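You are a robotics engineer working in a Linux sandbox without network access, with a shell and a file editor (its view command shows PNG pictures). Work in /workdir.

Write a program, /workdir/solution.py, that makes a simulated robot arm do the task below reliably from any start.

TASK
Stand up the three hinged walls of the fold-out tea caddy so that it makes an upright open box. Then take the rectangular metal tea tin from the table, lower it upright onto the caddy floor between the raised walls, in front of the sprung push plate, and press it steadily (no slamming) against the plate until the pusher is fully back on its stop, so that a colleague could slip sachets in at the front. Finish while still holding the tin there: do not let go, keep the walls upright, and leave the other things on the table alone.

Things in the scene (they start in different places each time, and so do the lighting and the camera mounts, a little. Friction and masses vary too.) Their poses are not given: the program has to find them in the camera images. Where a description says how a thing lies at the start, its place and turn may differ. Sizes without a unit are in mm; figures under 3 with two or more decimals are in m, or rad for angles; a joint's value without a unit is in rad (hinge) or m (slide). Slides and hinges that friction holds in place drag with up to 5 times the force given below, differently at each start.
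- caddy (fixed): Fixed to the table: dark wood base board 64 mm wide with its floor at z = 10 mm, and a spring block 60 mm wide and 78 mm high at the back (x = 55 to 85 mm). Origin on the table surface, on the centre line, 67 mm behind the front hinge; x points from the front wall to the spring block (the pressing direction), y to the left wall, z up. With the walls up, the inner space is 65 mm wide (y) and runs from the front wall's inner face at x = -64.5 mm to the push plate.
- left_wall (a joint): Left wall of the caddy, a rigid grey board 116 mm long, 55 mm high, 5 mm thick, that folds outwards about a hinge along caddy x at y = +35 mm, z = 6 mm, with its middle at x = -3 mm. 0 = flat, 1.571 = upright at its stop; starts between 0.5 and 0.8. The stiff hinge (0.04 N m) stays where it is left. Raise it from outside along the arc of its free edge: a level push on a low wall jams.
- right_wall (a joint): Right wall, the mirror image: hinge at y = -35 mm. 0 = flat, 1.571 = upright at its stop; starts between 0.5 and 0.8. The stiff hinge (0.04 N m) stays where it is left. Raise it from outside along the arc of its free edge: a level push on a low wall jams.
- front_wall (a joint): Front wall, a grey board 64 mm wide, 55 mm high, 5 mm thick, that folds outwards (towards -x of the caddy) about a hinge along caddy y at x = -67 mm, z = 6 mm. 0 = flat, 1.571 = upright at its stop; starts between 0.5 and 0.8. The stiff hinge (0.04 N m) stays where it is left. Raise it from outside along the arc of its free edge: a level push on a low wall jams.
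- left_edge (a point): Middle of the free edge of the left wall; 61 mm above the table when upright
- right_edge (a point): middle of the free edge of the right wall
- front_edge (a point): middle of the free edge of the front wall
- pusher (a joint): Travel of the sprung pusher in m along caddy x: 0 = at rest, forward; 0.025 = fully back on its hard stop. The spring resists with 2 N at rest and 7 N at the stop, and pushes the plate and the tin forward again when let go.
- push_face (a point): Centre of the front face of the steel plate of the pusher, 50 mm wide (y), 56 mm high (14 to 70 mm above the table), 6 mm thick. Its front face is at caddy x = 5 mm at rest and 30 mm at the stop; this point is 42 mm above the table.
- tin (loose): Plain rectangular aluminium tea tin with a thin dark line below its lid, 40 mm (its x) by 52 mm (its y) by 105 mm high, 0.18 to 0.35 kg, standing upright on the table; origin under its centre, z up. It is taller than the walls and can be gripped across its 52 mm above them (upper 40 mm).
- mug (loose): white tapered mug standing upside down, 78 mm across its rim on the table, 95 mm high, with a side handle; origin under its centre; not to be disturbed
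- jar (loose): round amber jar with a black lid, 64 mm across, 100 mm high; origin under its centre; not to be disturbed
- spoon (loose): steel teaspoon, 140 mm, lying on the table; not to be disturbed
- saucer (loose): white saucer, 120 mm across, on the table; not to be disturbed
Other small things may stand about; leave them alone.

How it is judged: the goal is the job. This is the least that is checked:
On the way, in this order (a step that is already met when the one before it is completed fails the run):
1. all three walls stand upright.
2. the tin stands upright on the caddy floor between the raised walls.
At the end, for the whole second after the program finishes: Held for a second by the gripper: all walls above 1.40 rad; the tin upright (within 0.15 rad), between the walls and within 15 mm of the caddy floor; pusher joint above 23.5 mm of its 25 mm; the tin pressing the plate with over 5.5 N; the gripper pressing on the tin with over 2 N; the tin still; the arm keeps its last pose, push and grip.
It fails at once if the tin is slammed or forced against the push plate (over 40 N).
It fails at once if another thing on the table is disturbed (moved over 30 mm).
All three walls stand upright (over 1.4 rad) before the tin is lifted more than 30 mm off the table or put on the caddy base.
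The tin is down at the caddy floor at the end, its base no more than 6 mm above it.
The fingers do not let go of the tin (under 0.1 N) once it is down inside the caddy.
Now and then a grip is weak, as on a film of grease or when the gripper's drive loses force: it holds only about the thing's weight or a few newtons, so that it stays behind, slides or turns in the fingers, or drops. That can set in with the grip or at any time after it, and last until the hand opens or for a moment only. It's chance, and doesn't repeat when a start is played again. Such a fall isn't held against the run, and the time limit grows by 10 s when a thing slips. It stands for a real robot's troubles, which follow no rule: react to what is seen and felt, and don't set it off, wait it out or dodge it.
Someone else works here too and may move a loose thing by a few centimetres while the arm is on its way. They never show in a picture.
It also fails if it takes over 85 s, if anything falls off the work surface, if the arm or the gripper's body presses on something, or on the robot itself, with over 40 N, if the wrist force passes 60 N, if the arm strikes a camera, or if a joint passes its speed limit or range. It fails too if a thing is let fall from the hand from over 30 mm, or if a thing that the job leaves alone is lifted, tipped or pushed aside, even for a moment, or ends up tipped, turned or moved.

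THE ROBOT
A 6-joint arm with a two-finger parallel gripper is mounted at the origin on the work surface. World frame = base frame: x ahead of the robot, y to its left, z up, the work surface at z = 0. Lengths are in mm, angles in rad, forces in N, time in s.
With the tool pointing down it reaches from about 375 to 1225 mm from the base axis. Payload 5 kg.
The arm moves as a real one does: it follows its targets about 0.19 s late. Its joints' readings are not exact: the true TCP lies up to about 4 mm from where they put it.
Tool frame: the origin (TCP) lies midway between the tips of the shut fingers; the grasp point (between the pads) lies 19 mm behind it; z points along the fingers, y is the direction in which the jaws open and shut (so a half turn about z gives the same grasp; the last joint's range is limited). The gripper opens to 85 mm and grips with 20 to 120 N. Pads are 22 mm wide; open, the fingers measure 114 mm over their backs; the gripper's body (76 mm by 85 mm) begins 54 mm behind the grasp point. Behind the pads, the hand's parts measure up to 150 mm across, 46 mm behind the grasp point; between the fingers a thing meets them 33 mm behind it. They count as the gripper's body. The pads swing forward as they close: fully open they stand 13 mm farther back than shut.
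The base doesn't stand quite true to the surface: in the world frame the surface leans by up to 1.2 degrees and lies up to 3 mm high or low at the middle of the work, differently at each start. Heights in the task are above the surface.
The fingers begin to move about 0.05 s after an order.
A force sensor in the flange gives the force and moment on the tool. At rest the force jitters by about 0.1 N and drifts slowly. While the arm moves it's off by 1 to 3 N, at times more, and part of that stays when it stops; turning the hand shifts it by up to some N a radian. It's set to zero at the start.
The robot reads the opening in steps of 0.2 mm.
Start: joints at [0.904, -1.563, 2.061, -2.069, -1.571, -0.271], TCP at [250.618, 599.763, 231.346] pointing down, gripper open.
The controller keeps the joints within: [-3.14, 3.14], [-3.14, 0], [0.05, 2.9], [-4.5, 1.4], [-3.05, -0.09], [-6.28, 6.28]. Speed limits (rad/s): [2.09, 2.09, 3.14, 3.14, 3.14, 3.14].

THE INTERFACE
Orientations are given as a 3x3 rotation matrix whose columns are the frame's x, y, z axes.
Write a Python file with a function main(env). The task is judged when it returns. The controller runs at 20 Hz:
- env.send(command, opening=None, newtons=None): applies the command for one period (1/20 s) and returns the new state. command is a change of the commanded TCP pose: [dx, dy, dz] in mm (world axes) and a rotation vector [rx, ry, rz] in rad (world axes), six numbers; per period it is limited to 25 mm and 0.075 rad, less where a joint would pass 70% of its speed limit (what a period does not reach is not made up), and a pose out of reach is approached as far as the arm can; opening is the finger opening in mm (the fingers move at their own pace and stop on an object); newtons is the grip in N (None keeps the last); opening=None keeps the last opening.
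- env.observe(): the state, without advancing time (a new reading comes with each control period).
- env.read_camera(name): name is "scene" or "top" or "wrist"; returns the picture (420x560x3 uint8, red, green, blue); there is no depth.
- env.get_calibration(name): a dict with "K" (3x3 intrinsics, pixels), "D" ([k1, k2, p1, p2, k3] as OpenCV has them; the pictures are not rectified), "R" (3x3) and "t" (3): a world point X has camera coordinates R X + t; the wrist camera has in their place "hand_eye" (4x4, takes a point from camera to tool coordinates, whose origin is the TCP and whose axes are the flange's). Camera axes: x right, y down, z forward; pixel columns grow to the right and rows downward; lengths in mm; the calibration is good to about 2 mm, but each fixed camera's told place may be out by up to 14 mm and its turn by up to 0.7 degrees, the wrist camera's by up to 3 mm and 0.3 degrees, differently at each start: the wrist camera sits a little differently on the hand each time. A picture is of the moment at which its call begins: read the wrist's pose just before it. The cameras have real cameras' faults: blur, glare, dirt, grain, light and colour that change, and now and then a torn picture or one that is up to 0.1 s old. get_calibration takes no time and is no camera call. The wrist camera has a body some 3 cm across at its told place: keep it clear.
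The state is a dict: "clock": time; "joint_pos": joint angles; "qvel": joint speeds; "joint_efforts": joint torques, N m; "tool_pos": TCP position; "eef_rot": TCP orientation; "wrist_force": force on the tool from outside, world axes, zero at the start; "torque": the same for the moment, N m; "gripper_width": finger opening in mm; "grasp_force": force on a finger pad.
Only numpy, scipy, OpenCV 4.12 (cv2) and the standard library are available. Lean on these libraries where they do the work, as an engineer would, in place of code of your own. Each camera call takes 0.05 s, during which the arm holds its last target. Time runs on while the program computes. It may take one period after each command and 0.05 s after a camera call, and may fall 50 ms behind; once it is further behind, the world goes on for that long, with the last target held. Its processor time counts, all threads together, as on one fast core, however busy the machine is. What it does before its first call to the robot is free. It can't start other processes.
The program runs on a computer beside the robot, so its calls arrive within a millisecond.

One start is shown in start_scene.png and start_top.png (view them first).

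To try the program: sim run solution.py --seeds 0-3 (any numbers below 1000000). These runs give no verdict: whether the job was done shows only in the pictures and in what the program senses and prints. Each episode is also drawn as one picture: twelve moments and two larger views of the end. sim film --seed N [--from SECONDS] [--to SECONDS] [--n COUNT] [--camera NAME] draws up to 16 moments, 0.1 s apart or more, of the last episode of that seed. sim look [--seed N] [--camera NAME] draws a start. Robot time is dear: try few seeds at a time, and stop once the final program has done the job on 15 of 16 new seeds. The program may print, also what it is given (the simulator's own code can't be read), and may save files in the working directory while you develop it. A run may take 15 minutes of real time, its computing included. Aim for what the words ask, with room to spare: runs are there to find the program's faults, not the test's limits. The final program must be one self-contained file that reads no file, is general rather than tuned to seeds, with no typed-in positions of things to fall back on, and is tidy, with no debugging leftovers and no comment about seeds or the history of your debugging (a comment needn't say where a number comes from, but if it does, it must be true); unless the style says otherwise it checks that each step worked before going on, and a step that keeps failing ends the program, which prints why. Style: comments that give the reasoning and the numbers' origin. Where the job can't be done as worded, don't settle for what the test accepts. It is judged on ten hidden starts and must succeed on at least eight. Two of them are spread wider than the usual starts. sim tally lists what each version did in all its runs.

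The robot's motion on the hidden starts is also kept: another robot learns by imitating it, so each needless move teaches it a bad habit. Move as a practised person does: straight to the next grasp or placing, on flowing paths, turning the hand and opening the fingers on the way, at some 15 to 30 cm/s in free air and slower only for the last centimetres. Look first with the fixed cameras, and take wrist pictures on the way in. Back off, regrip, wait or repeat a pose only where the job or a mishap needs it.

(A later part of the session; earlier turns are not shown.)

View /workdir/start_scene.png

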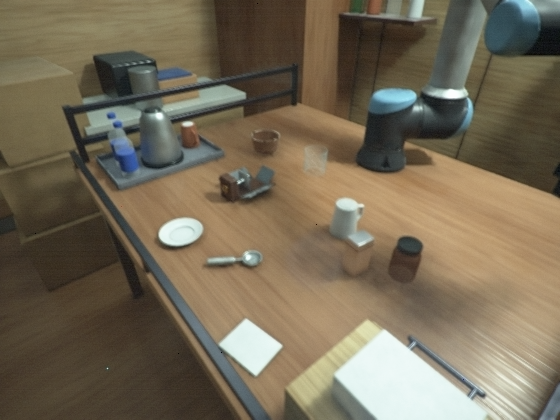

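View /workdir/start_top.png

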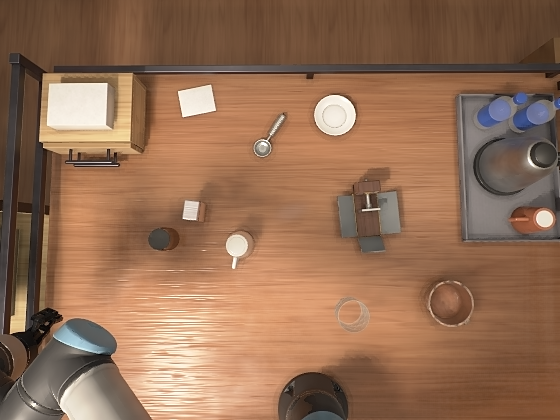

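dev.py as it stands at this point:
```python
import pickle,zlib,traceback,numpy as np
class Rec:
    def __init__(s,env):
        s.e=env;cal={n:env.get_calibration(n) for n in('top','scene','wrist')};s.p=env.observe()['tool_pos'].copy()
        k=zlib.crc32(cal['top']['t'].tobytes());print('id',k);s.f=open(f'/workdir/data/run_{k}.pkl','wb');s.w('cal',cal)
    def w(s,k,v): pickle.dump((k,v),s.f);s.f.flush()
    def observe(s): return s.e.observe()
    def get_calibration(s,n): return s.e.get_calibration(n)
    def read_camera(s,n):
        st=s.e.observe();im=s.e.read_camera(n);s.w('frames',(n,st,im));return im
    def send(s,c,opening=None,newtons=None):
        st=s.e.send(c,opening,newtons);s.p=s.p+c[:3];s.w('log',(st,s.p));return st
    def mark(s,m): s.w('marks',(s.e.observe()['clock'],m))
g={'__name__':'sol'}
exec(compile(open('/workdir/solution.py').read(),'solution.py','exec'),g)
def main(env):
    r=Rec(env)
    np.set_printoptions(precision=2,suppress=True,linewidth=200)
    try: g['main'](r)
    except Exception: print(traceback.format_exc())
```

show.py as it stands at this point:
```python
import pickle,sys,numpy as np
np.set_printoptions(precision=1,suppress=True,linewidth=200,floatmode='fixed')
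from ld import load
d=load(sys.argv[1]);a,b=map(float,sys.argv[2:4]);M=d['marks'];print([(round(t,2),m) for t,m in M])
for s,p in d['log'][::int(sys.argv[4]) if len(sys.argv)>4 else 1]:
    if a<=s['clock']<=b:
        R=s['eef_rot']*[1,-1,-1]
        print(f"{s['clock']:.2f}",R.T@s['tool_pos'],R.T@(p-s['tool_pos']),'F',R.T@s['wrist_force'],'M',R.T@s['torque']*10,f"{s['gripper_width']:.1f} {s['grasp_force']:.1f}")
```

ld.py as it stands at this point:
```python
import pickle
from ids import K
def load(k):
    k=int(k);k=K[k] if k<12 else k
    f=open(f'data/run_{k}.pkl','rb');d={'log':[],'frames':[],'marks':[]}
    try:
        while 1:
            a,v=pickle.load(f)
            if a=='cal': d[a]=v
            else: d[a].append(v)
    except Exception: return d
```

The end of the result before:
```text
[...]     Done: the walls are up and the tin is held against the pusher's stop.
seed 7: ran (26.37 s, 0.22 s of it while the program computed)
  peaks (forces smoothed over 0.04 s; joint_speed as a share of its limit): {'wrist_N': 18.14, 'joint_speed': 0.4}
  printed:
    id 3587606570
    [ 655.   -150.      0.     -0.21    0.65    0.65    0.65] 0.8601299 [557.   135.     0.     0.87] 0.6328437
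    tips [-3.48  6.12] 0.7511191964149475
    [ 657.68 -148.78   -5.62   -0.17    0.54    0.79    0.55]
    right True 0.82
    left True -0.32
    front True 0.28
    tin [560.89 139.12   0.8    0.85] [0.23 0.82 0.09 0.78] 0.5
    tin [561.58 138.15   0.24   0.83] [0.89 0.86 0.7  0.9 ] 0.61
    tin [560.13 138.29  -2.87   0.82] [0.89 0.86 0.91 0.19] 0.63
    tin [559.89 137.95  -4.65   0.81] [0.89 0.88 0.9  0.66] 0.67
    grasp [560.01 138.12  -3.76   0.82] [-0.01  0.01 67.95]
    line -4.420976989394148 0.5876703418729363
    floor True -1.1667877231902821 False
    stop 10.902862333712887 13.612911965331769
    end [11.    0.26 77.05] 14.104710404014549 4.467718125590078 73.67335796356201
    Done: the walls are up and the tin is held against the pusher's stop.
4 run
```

```bash
cd /workdir; ls -t pics | head -4; sim run dev.py --seeds 12-19 | grep -v "^    caddy \[\|drawn\|^    tin \[\|^    \[\|tips\|True -\?0\.[0-9]*$"
```

```bash
cd /workdir; cp $(ls -t pics/film_*_7.png | head -1) pics/v.png
```

View /workdir/pics/v.png

```text
film_37_7.png
film_37_6.png
film_37_5.png
film_37_0.png
seed 12: ran (26.63 s, 0.18 s of it while the program computed)
  peaks (forces smoothed over 0.04 s; joint_speed as a share of its limit): {'wrist_N': 19.21, 'joint_speed': 0.4}
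  printed:
    id 934870400
    grasp [543.09 316.28  -5.97  -0.34] [-0.01  0.01 68.  ]
    line -5.813924456979862 0.6518633280843273
    floor True 1.3976978110052016 False
    stop 10.83566246975581 13.230961320696004
    end [10.93  0.24 80.03] 13.513648279371669 4.752363528554214 74.07605767250061
    Done: the walls are up and the tin is held against the pusher's stop.
seed 13: ran (39.5 s, 0.15 s of it while the program computed)
  peaks (forces smoothed over 0.04 s; joint_speed as a share of its limit): {'wrist_N': 17.76, 'joint_speed': 0.4}; upsets: ['tin was moved 32 mm at 15.3 s']
  printed:
    id 2107829219
    right True 1.31
    grasp [635.47 276.67  -8.6    0.12] [-0.02 -0.01 67.97]
    line -5.404483958651355 0.771569344772705
    floor False -8.246227039585662 True
    The tin slipped or was stopped: gripping it afresh. 17.8 [635.25 276.62  64.63] False
    grasp [634.02 275.99 -11.83   0.11] [-0.    0.   68.01]
    line -4.404483958651923 0.8405858979039094
    line off 22.15 -5
    line off 22.15 -5
    floor False 106.26493784368776 True
    The tin slipped or was stopped: gripping it afresh. 22.15 [633.15 251.42 179.14] False
    grasp [633.42 275.42 -11.89   0.08] [ 0.    0.   68.02]
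    line -4.404483958651383 0.7795707592752361
    floor True -8.000976905883633 False
    stop 9.128993925197864 12.882760620410028
    end [ 9.23  0.34 69.68] 14.151123076119736 4.166812330875952 74.64251518249512
    Done: the walls are up and the tin is held against the pusher's stop.
seed 14: ran (27.44 s, 0.19 s of it while the program computed)
  peaks (forces smoothed over 0.04 s; joint_speed as a share of its limit): {'wrist_N': 20.96, 'joint_speed': 0.37}
  printed:
    id 377128970
    grasp [389.47 304.   -12.71   1.07] [-0.   -0.01 68.02]
    line -5.812822527793685 0.5027134124321542
    floor True -3.8288448580254197 False
    stop 9.483398438923924 14.872038343634793
    end [ 9.55  0.26 74.59] 14.619006978526441 3.567153734598749 73.3298921585083
    Done: the walls are up and the tin is held against the pusher's stop.
seed 15: ran (36.83 s, 0.18 s of it while the program computed)
  peaks (forces smoothed over 0.04 s; joint_speed as a share of its limit): {'wrist_N': 22.44, 'joint_speed': 0.59}
  printed:
    id 1436086895
    right True 1.65
    grasp [415.31 170.24 -11.15  -1.76] [-0.02 -0.   67.99]
    line -5.829886345352122 0.3797171098575429
    line off 18.6833 -4
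    line off 18.6833 -3
    floor False 119.9274506704144 True
    The tin slipped or was stopped: gripping it afresh. 18.6833 [501.74 -65.39 188.47] False
    grasp [416.41 172.86 -14.08  -1.77] [ 0.   -0.   68.02]
    line -5.829886345352122 0.38904684286462476
    floor True -8.290816652662137 False
    stop 9.049270544104578 13.654434492753975
    end [ 9.16  0.19 69.9 ] 13.958824986110724 5.38727994613386 73.52737069129944
    Done: the walls are up and the tin is held against the pusher's stop.
seed 16: ran (43.86 s, 0.21 s of it while the program computed)
  peaks (forces smoothed over 0.04 s; joint_speed as a share of its limit): {'wrist_N': 17.0, 'joint_speed': 0.4}; upsets: ['tin was moved 20 mm at 14.8 s']
  printed:
    id 3364684488
    front True 1.09
    grasp [575.69 300.43  -4.04  -1.04] [-0.02 -0.   67.98]
    line -4.420536064314149 0.5470911372350109
    floor True 3.8414164832576745 False
    line off 24.1083 7
    line off 24.1083 7
    press failed True 0 13.7216139498673 7.587988648803017 7.831322026370772
    The tin slipped or was stopped: gripping it afresh. 24.1083 [617.58 -83.32  78.29] False
    grasp [573.23 307.66  -7.61  -1.01] [ 0.    0.   68.02]
    line -4.420536064314149 0.5681236310952311
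    floor True 0.6182149143428006 False
    stop 10.374629961804523 13.739032962961389
    end [10.44  0.33 78.51] 13.655269921987381 4.684102472065458 74.01484966278076
    Done: the walls are up and the tin is held against the pusher's stop.
seed 17: ran (27.69 s, 0.19 s of it while the program computed)
  peaks (forces smoothed over 0.04 s; joint_speed as a share of its limit): {'wrist_N': 20.9, 'joint_speed': 0.4}
  printed:
    id 1651479937
    right True 1.86
    grasp [579.79 281.12  -1.43  -0.34] [-0.01 -0.01 68.02]
    line -6.809673383168388 0.7696022334574888
    floor True -1.156390767889249 False
    stop 10.269763378783571 15.791637976481386
    end [10.28  0.42 77.16] 13.6981130745713 4.662471617672573 73.79206895828247
    Done: the walls are up and the tin is held against the pusher's stop.
seed 18: ran (25.06 s, 0.21 s of it while the program computed)
  peaks (forces smoothed over 0.04 s; joint_speed as a share of its limit): {'wrist_N': 17.91, 'joint_speed': 0.42}; upsets: ['tin was moved 35 mm at 7.7 s']
  printed:
    id 165291326
    right True 1.36
    front True 1.02
    grasp [604.15 195.86  -3.07  -1.12] [-0.02 -0.01 68.  ]
    line -5.212292066354792 0.3719861694877631
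    floor True -0.42799917257046616 False
    stop 10.638880674527012 14.114871254280537
    end [10.74  0.17 78.25] 14.101020783518244 4.717267329413486 75.44235348701477
    Done: the walls are up and the tin is held against the pusher's stop.
seed 19: ran (25.65 s, 0.25 s of it while the program computed)
  peaks (forces smoothed over 0.04 s; joint_speed as a share of its limit): {'wrist_N': 20.9, 'joint_speed': 0.41}
  printed:
    id 3941783845
    front True 1.4
    grasp [440.02 286.71  -9.5   -0.67] [-0.04 -0.   67.93]
    line -4.824977590480529 0.6440018500902305
    floor True -3.067806798007382 False
    stop 9.286907366575619 12.523433174675349
    end [ 9.41  0.2  75.47] 13.43936111031279 5.108054534493707 73.99456143379211
    Done: the walls are up and the tin is held against the pusher's stop.
8 run
```

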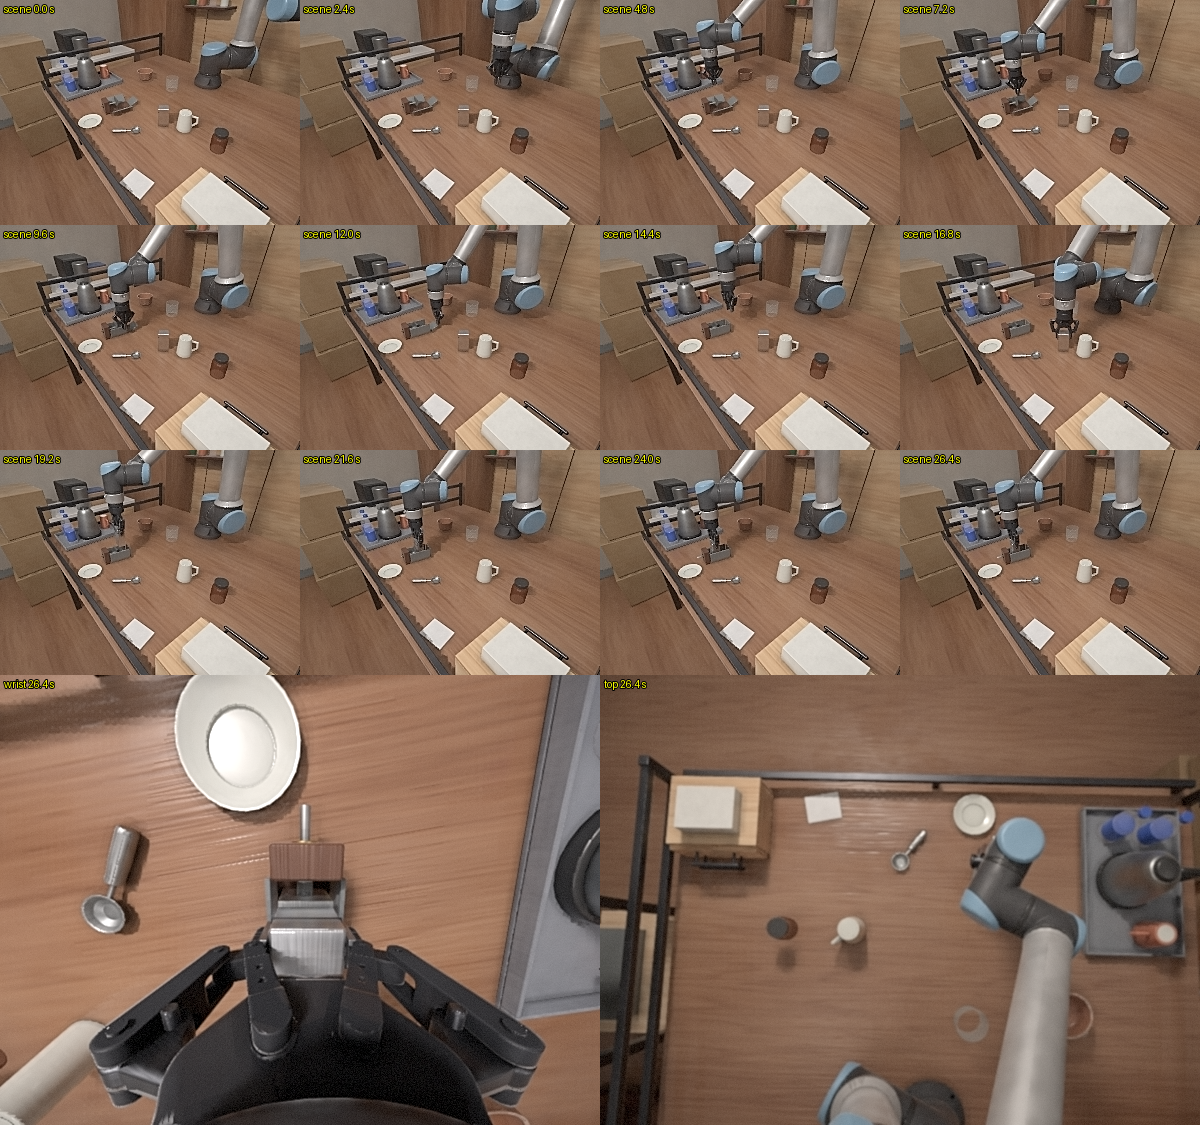

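```bash
cd /workdir; python3 show.py 2107829219 17.2 18.6; python3 show.py 2107829219 20.8 22.6 2; python3 show.py 1436086895 16.3 19.2 3;python3 show.py 3364684488 20.8 25 2; cat > strip.py <<'E'
from ld import *
import cv2,numpy as np,sys
rows=[]
for a in sys.argv[1:]:
    k,t0,t1=a.split(':');f=[x for x in load(k)['frames'] if x[0]=='wrist' and float(t0)<x[1]['clock']<float(t1)]
    r=[]
    for j in np.linspace(0,len(f)-1,8):
        x=f[int(round(j))];o=x[2][150:360,205:385,::-1].copy();cv2.putText(o,f"{x[1]['clock']:.2f}",(2,12),0,.45,(0,255,0));r.append(o)
    rows.append(np.hstack(r))
cv2.imwrite('pics/m2.png',cv2.resize(np.vstack(rows),None,fx=1.4,fy=1.4,interpolation=cv2.INTER_CUBIC))
E
python3 strip.py 2107829219:20.8:22.5 1436086895:16.3:19 3364684488:17.5:22 3364684488:22:25
```

View /workdir/pics/m2.png

```text
[(5.05, 'right'), (6.8, 'left'), (10.1, 'front'), (13.45, 'totin'), (17.45, 'grip'), (17.8, 'slip'), (19.7, 'totin'), (21.1, 'grip'), (22.25, 'slip'), (27.35, 'totin'), (28.75, 'grip'), (34.5, 'press')]
17.20 [664.8 195.5  64.1] [ 0.1  0.0 -4.4] F [2.8 3.2 1.0] M [ 0.2  0.4 -0.8] 66.1 0.0
17.25 [664.7 195.6  62.3] [ 0.1  0.0 -2.6] F [2.6 3.5 0.6] M [ 0.1  0.0 -1.0] 66.1 0.0
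17.30 [664.8 195.7  61.2] [ 0.1  0.0 -1.6] F [3.0 3.5 0.1] M [-0.0  0.3 -1.1] 66.1 0.0
17.35 [664.8 195.7  60.5] [ 0.0  0.0 -0.9] F [3.5 3.2 0.6] M [ 0.1  0.3 -1.0] 60.2 0.0
17.40 [664.8 195.8  60.0] [ 0.1 -0.0 -0.5] F [2.8 3.4 0.6] M [ 0.2  0.2 -0.9] 52.9 0.0
17.45 [665.3 195.8  59.5] [-0.4 -0.0 -0.8] F [4.2 2.8 9.9] M [ 0.8 -3.0 -1.1] 51.4 76.2
17.50 [665.4 195.8  59.4] [-0.5  0.0 -0.7] F [1.6 2.7 9.7] M [-0.1  6.3 -0.5] 51.4 76.0
17.60 [665.4 195.8  59.3] [-0.5 -0.0  0.6] F [ 0.4  2.3 12.1] M [-0.5  9.7 -0.3] 51.4 76.0
17.65 [665.3 195.8  59.3] [-0.4 -0.0  3.4] F [4.2 3.4 3.5] M [ 1.6 -2.9 -1.0] 51.4 75.6
17.70 [664.9 195.8  60.2] [-0.1  0.0 11.3] F [ 3.5  3.1 -2.1] M [-0.2  0.3 -0.8] 51.7 22.7
17.80 [664.6 195.9  65.0] [ 0.2  0.0 19.7] F [ 3.3  1.6 -1.8] M [-0.2 -0.2 -0.7] 51.9 11.6
17.85 [664.5 196.0  68.8] [ 0.0  0.0 -3.7] F [ 0.8  2.4 -1.0] M [-0.3  0.7 -0.9] 51.9 10.2
17.90 [665.0 196.3  70.9] [-0.2 -0.0 -6.7] F [3.0 3.1 2.6] M [-0.1  0.0 -0.9] 51.9 9.0
17.95 [665.3 196.3  69.8] [-0.5 -0.1 -6.6] F [2.6 2.4 1.9] M [-0.4 -0.3 -0.7] 51.9 9.4
18.00 [665.1 196.2  68.2] [-0.3 -0.0 -5.4] F [2.5 2.6 1.3] M [ 0.2 -0.0 -0.7] 51.9 10.0
18.05 [665.0 196.1  66.8] [-0.2 -0.0 -4.2] F [2.9 2.4 2.0] M [ 0.7  0.3 -0.9] 51.9 10.7
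18.10 [665.0 196.0  65.5] [-0.1 -0.0 -3.5] F [3.7 2.8 1.8] M [ 0.8  0.3 -1.0] 51.9 11.2
18.15 [664.9 195.9  64.5] [-0.1  0.0 -2.9] F [3.5 2.6 2.0] M [ 0.8  0.3 -0.8] 51.9 11.7
18.20 [664.9 195.9  63.6] [-0.1 -0.0 -2.7] F [2.8 2.3 1.9] M [ 1.1  0.2 -0.7] 51.9 12.1
18.25 [665.0 195.8  62.8] [-0.1 -0.0 -2.5] F [2.8 2.3 1.8] M [ 0.7  0.2 -0.8] 51.9 12.3
18.30 [665.0 195.8  62.1] [-0.1 -0.0 -2.4] F [3.2 2.9 1.5] M [ 1.1  0.1 -1.0] 51.9 12.3
18.35 [665.0 195.8  61.4] [-0.1 -0.0 -2.3] F [3.3 3.7 1.4] M [ 1.0  0.1 -1.0] 51.9 12.3
18.40 [665.0 195.8  60.8] [-0.1  0.0 -2.3] F [2.7 3.5 1.5] M [ 1.1  0.4 -1.0] 51.9 12.3
18.45 [665.0 195.8  60.2] [-0.1 -0.0 -2.3] F [3.2 3.1 1.5] M [ 1.1  0.1 -0.8] 51.9 12.3
18.50 [665.0 195.8  59.6] [ 0.1 -0.0  0.6] F [3.5 2.4 1.2] M [ 1.1  0.0 -0.7] 51.9 12.3
18.55 [664.9 195.8  59.3] [ 0.1 -0.0  0.9] F [3.5 2.7 1.1] M [ 1.5 -0.1 -0.8] 51.9 12.3
18.60 [664.9 195.8  59.6] [ 0.1 -0.0  0.9] F [3.1 2.3 0.2] M [-0.1  0.3 -0.7] 57.8 0.0
[(5.05, 'right'), (6.8, 'left'), (10.1, 'front'), (13.45, 'totin'), (17.45, 'grip'), (17.8, 'slip'), (19.7, 'totin'), (21.1, 'grip'), (22.25, 'slip'), (27.35, 'totin'), (28.75, 'grip'), (34.5, 'press')]
20.85 [660.0 205.9  61.4] [ 0.1  0.0 -4.9] F [3.4 3.3 0.2] M [-0.2  0.0 -0.8] 66.1 0.0
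20.95 [659.9 205.9  58.2] [ 0.1  0.0 -1.7] F [3.6 2.5 0.6] M [ 0.1  0.3 -0.9] 66.1 0.0
21.05 [660.1 205.9  56.9] [ 0.0  0.0 -0.6] F [2.9 2.5 0.4] M [-0.0  0.1 -0.7] 52.9 0.0
21.15 [660.7 206.0  56.2] [-0.6 -0.0 -0.8] F [ 1.9  2.0 10.3] M [-0.3  5.8 -0.6] 51.4 75.6
21.30 [660.7 206.0  56.2] [-0.6 -0.0  3.2] F [2.9 3.0 6.6] M [ 1.1  2.7 -0.9] 51.4 75.6
21.45 [659.8 206.0  61.9] [ 0.2  0.0 19.7] F [ 3.6  3.3 -2.3] M [ 0.4 -0.3 -0.9] 51.4 74.6
21.55 [659.4 206.5  71.9] [ 0.3  0.0 40.4] F [ 3.2  2.6 -4.4] M [ 0.1 -0.1 -0.6] 51.4 74.6
21.70 [659.2 209.1  99.9] [-0.3 -0.7 41.0] F [ 3.7  2.3 -3.2] M [ 0.0  0.0 -0.9] 51.4 74.6
21.85 [657.8 212.8 133.1] [-1.7 -7.5 33.9] F [ 3.7  3.0 -0.8] M [ 0.5 -0.7 -0.8] 51.4 74.6
21.95 [655.9 212.9 151.5] [ -2.9 -17.8  30.7] F [ 2.7  4.4 -0.5] M [ 1.3  0.1 -1.0] 51.5 53.5
22.10 [652.0 206.7 173.6] [ -3.8 -25.7  17.0] F [ 4.5  3.6 -1.1] M [ 1.8  0.1 -0.9] 51.2 80.0
22.30 [645.1 187.9 189.0] [ -1.5 -10.3  10.3] F [ 3.9  1.3 -1.5] M [-2.5  0.0 -1.1] 51.2 80.0
22.40 [643.1 183.9 194.6] [ 0.7  5.7 14.7] F [ 3.8  1.7 -1.6] M [-2.2  0.7 -0.9] 51.2 80.0
22.50 [643.7 185.3 202.1] [ 1.9 16.8 10.5] F [ 2.9  2.1 -1.5] M [-1.6  0.4 -0.6] 51.2 80.0
22.60 [646.0 190.4 207.8] [ 2.5 22.2  4.9] F [ 3.0  1.7 -1.4] M [-0.8 -0.2 -0.6] 51.2 80.0
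[(4.88, 'right'), (6.88, 'left'), (10.03, 'front'), (13.28, 'totin'), (16.63, 'grip'), (18.78, 'slip'), (25.08, 'totin'), (26.48, 'grip'), (31.83, 'press')]
16.38 [-246.7  374.8   60.8] [-0.1  0.1 -3.7] F [ 4.9 -1.4  0.4] M [ 0.6  1.1 -1.3] 66.1 0.0
16.53 [-246.6  374.9   57.7] [-0.0  0.1 -0.8] F [ 5.9 -1.7  0.5] M [ 0.5  1.2 -1.3] 60.2 0.0
16.68 [-246.7  375.7   57.0] [ 0.1 -0.5 -0.6] F [ 6.7 -6.2 19.1] M [-17.1  -1.4  -1.2] 51.4 74.7
16.88 [-246.6  375.3   57.7] [ 0.0 -0.2 11.3] F [ 6.0 -0.9 -2.6] M [ 0.2  1.4 -1.3] 51.4 73.0
17.08 [-243.9  376.3   72.3] [-0.1  0.3 40.4] F [ 5.5 -1.7 -4.3] M [ 0.5  1.7 -1.4] 51.4 73.0
17.28 [-223.1  389.8  111.3] [ 4.2  1.7 43.2] F [ 4.8 -2.9 -3.1] M [-0.0  1.9 -1.1] 51.4 73.0
17.48 [-178.9  412.1  150.7] [17.9  6.6 28.8] F [ 5.5 -1.9 -2.9] M [-0.3  2.7 -1.2] 51.4 72.9
17.68 [-111.5  435.0  176.3] [34.4  9.2 12.1] F [ 2.4 -2.7 -0.6] M [-0.1  2.8 -1.0] 51.4 72.9
17.88 [ -9.0 451.0 186.4] [45.4  5.0  2.1] F [ 2.5 -3.2 -0.9] M [ 0.1  2.8 -1.2] 51.4 72.9
18.08 [121.0 441.2 188.3] [46.7 -3.9  0.4] F [ 2.2 -3.8 -0.8] M [ 0.6  2.3 -1.1] 51.4 72.9
18.28 [250.9 395.3 188.5] [ 46.8 -13.8   0.2] F [ 1.5 -1.9 -3.1] M [ 0.9  2.5 -1.3] 51.4 72.9
18.48 [368.0 314.0 188.6] [ 47.7 -25.6   0.1] F [ 2.7 -1.9 -1.5] M [ 1.8  2.5 -1.4] 51.4 72.9
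18.68 [464.4 200.7 188.7] [ 49.6 -41.4  -2.8] F [ 2.2 -0.5  0.4] M [ 2.4  2.5 -0.9] 51.9 19.1
18.93 [527.7  77.5 189.6] [-1.0  1.0 13.8] F [ 2.0 -4.4 -3.4] M [-2.0 -1.8 -0.8] 51.2 80.1
19.08 [526.3  77.3 199.7] [-12.4  14.2   8.7] F [ 2.7 -3.8 -2.3] M [-0.4 -0.6 -1.2] 51.2 80.1
[(4.76, 'right'), (7.01, 'left'), (10.26, 'front'), (13.41, 'totin'), (16.96, 'grip'), (20.66, 'press'), (24.21, 'slip'), (32.91, 'totin'), (34.31, 'grip'), (38.46, 'press')]
20.86 [585.5 -18.2  78.1] [3.6 0.0 0.3] F [-5.5  1.5  0.4] M [-0.6  5.3 -1.5] 51.2 74.3
20.96 [587.3 -18.1  78.4] [ 4.3 -0.0  0.2] F [-5.0  1.7 -2.1] M [ 0.5  3.0 -1.6] 51.2 73.9
21.11 [590.3 -18.0  78.6] [ 3.8 -0.1  0.2] F [-5.6  2.7 -3.2] M [ 1.1  2.4 -1.6] 51.2 73.8
21.21 [592.2 -18.0  78.6] [ 4.4 -0.1  0.2] F [-5.6  2.2 -2.8] M [ 0.6  2.4 -1.5] 51.2 73.8
21.31 [594.5 -18.0  78.6] [ 4.6 -0.1  0.1] F [-5.6  1.4 -2.8] M [ 0.4  2.4 -1.5] 51.2 73.8
21.46 [597.4 -18.0  78.7] [ 4.1 -0.1  0.3] F [-8.3  1.9 -1.6] M [ 0.5 12.2 -0.9] 51.2 73.7
21.56 [599.4 -18.0  78.8] [ 4.7 -0.1  0.3] F [-8.7  1.8 -1.3] M [ 0.7 13.9 -0.8] 51.2 73.7
21.66 [601.6 -18.0  78.8] [ 4.9 -0.1  0.3] F [-8.9  2.8 -0.4] M [ 1.0 15.8 -0.7] 51.2 73.8
21.81 [604.8 -18.0  78.8] [ 3.9 -0.2  0.4] F [-9.9  2.9 -0.3] M [ 1.4 18.1 -0.8] 51.2 73.8
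21.91 [606.6 -18.0  78.8] [ 3.9 -0.1  0.4] F [-11.0   2.9   0.1] M [ 1.5 19.8 -0.8] 51.2 73.8
22.01 [608.3 -18.0  78.9] [ 3.6 -0.1  0.4] F [-11.6   2.4   0.0] M [ 1.4 21.1 -0.6] 51.2 73.9
22.16 [610.4 -18.0  78.9] [ 2.7 -0.2  0.5] F [-11.1   2.7   0.6] M [ 1.6 22.3 -0.6] 51.2 73.9
22.26 [611.5 -18.0  79.0] [ 2.7 -0.2  0.5] F [-11.8   2.6   0.6] M [ 1.5 23.0 -0.5] 51.2 73.9
22.36 [612.5 -17.9  79.0] [ 2.6 -0.2  0.5] F [-11.7   2.3  -0.6] M [ 1.5 23.3 -0.5] 51.2 73.9
22.51 [613.9 -17.9  79.1] [ 2.1 -0.2  0.5] F [-11.9   1.6  -0.9] M [ 1.7 24.0 -0.2] 51.2 73.9
22.61 [614.6 -17.9  79.1] [ 2.1 -0.2  0.5] F [-12.2   2.1  -1.1] M [ 1.5 24.5 -0.4] 51.2 73.9
22.71 [615.3 -17.9  79.1] [ 2.0 -0.2  0.5] F [-12.2   2.2  -0.6] M [ 1.8 25.0 -0.4] 51.2 73.9
22.86 [616.2 -17.9  79.1] [ 1.7 -0.2  0.5] F [-12.1   2.9  -1.0] M [ 2.2 25.4 -0.6] 51.2 73.9
22.96 [616.6 -17.9  79.1] [ 1.9 -0.2  0.6] F [-12.7   2.8  -0.6] M [ 2.1 25.8 -0.1] 51.2 73.9
23.06 [617.2 -17.9  79.2] [ 1.9 -0.2  0.6] F [-12.5   2.6  -0.1] M [ 1.7 26.4 -0.3] 51.2 73.9
23.21 [618.0 -18.0  79.2] [ 1.7 -0.2  0.6] F [-12.5   2.9   0.1] M [ 2.1 26.9 -0.2] 51.2 73.9
23.31 [618.4 -17.9  79.2] [ 1.9 -0.2  0.6] F [-12.3   2.5   0.0] M [ 2.0 26.8  0.1] 51.2 73.9
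23.41 [618.9 -17.9  79.2] [ 2.0 -0.2  0.6] F [-11.6   2.1  -0.1] M [ 1.9 26.9  0.1] 51.2 73.9
23.56 [619.7 -17.9  79.3] [ 1.8 -0.2  0.7] F [-12.0   2.0  -0.4] M [ 1.7 27.5  0.1] 51.2 73.9
23.66 [620.1 -17.9  79.3] [ 1.9 -0.2  0.7] F [-11.5   2.1   0.1] M [ 1.7 27.4  0.2] 51.2 74.0
23.76 [620.6 -17.9  79.3] [ 2.0 -0.2  0.7] F [-8.7  1.5  2.7] M [-2.7 12.7  0.1] 51.2 74.7
23.91 [621.8 -18.0  79.1] [ 1.6 -0.2  0.5] F [-11.4   2.6   1.4] M [ 0.4 22.7 -0.7] 51.2 74.7
24.01 [622.2 -18.0  79.2] [ 1.7 -0.1  0.5] F [-11.9   2.1   1.0] M [ 0.1 23.2 -0.6] 51.2 74.7
24.11 [622.8 -18.0  79.2] [ 1.7 -0.1  0.5] F [-12.3   2.1   0.9] M [-0.2 23.5 -0.6] 51.2 74.7
24.31 [623.4 -18.0  79.3] [-1.8 -0.1  0.5] F [-11.8   2.0   0.4] M [-0.2 21.8 -0.4] 51.2 74.8
24.41 [622.2 -18.0  79.2] [-4.6 -0.1  0.6] F [-10.4   1.5  -1.5] M [-2.3 18.7 -0.6] 51.2 74.9
24.51 [619.5 -17.9  79.3] [-5.8 -0.1  0.6] F [-10.5   1.0  -2.3] M [-2.4 17.8 -0.6] 51.2 74.8
24.61 [615.9 -17.6  79.3] [-6.3 -0.1  0.6] F [-10.2   1.0  -1.8] M [-2.1 16.3 -0.5] 51.2 74.7
24.71 [612.1 -17.2  79.3] [-6.5 -0.1  0.6] F [-8.1  2.3 -2.9] M [-1.1 14.2 -0.6] 51.2 74.6
24.81 [608.2 -16.6  79.3] [-6.5 -0.2  0.6] F [-8.4  1.8 -3.4] M [-0.4 12.2 -0.7] 51.2 74.5
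24.91 [604.4 -15.9  79.3] [-6.7 -0.2  0.5] F [-7.6  1.9 -3.2] M [ 0.2 10.2 -0.7] 51.2 74.5
```

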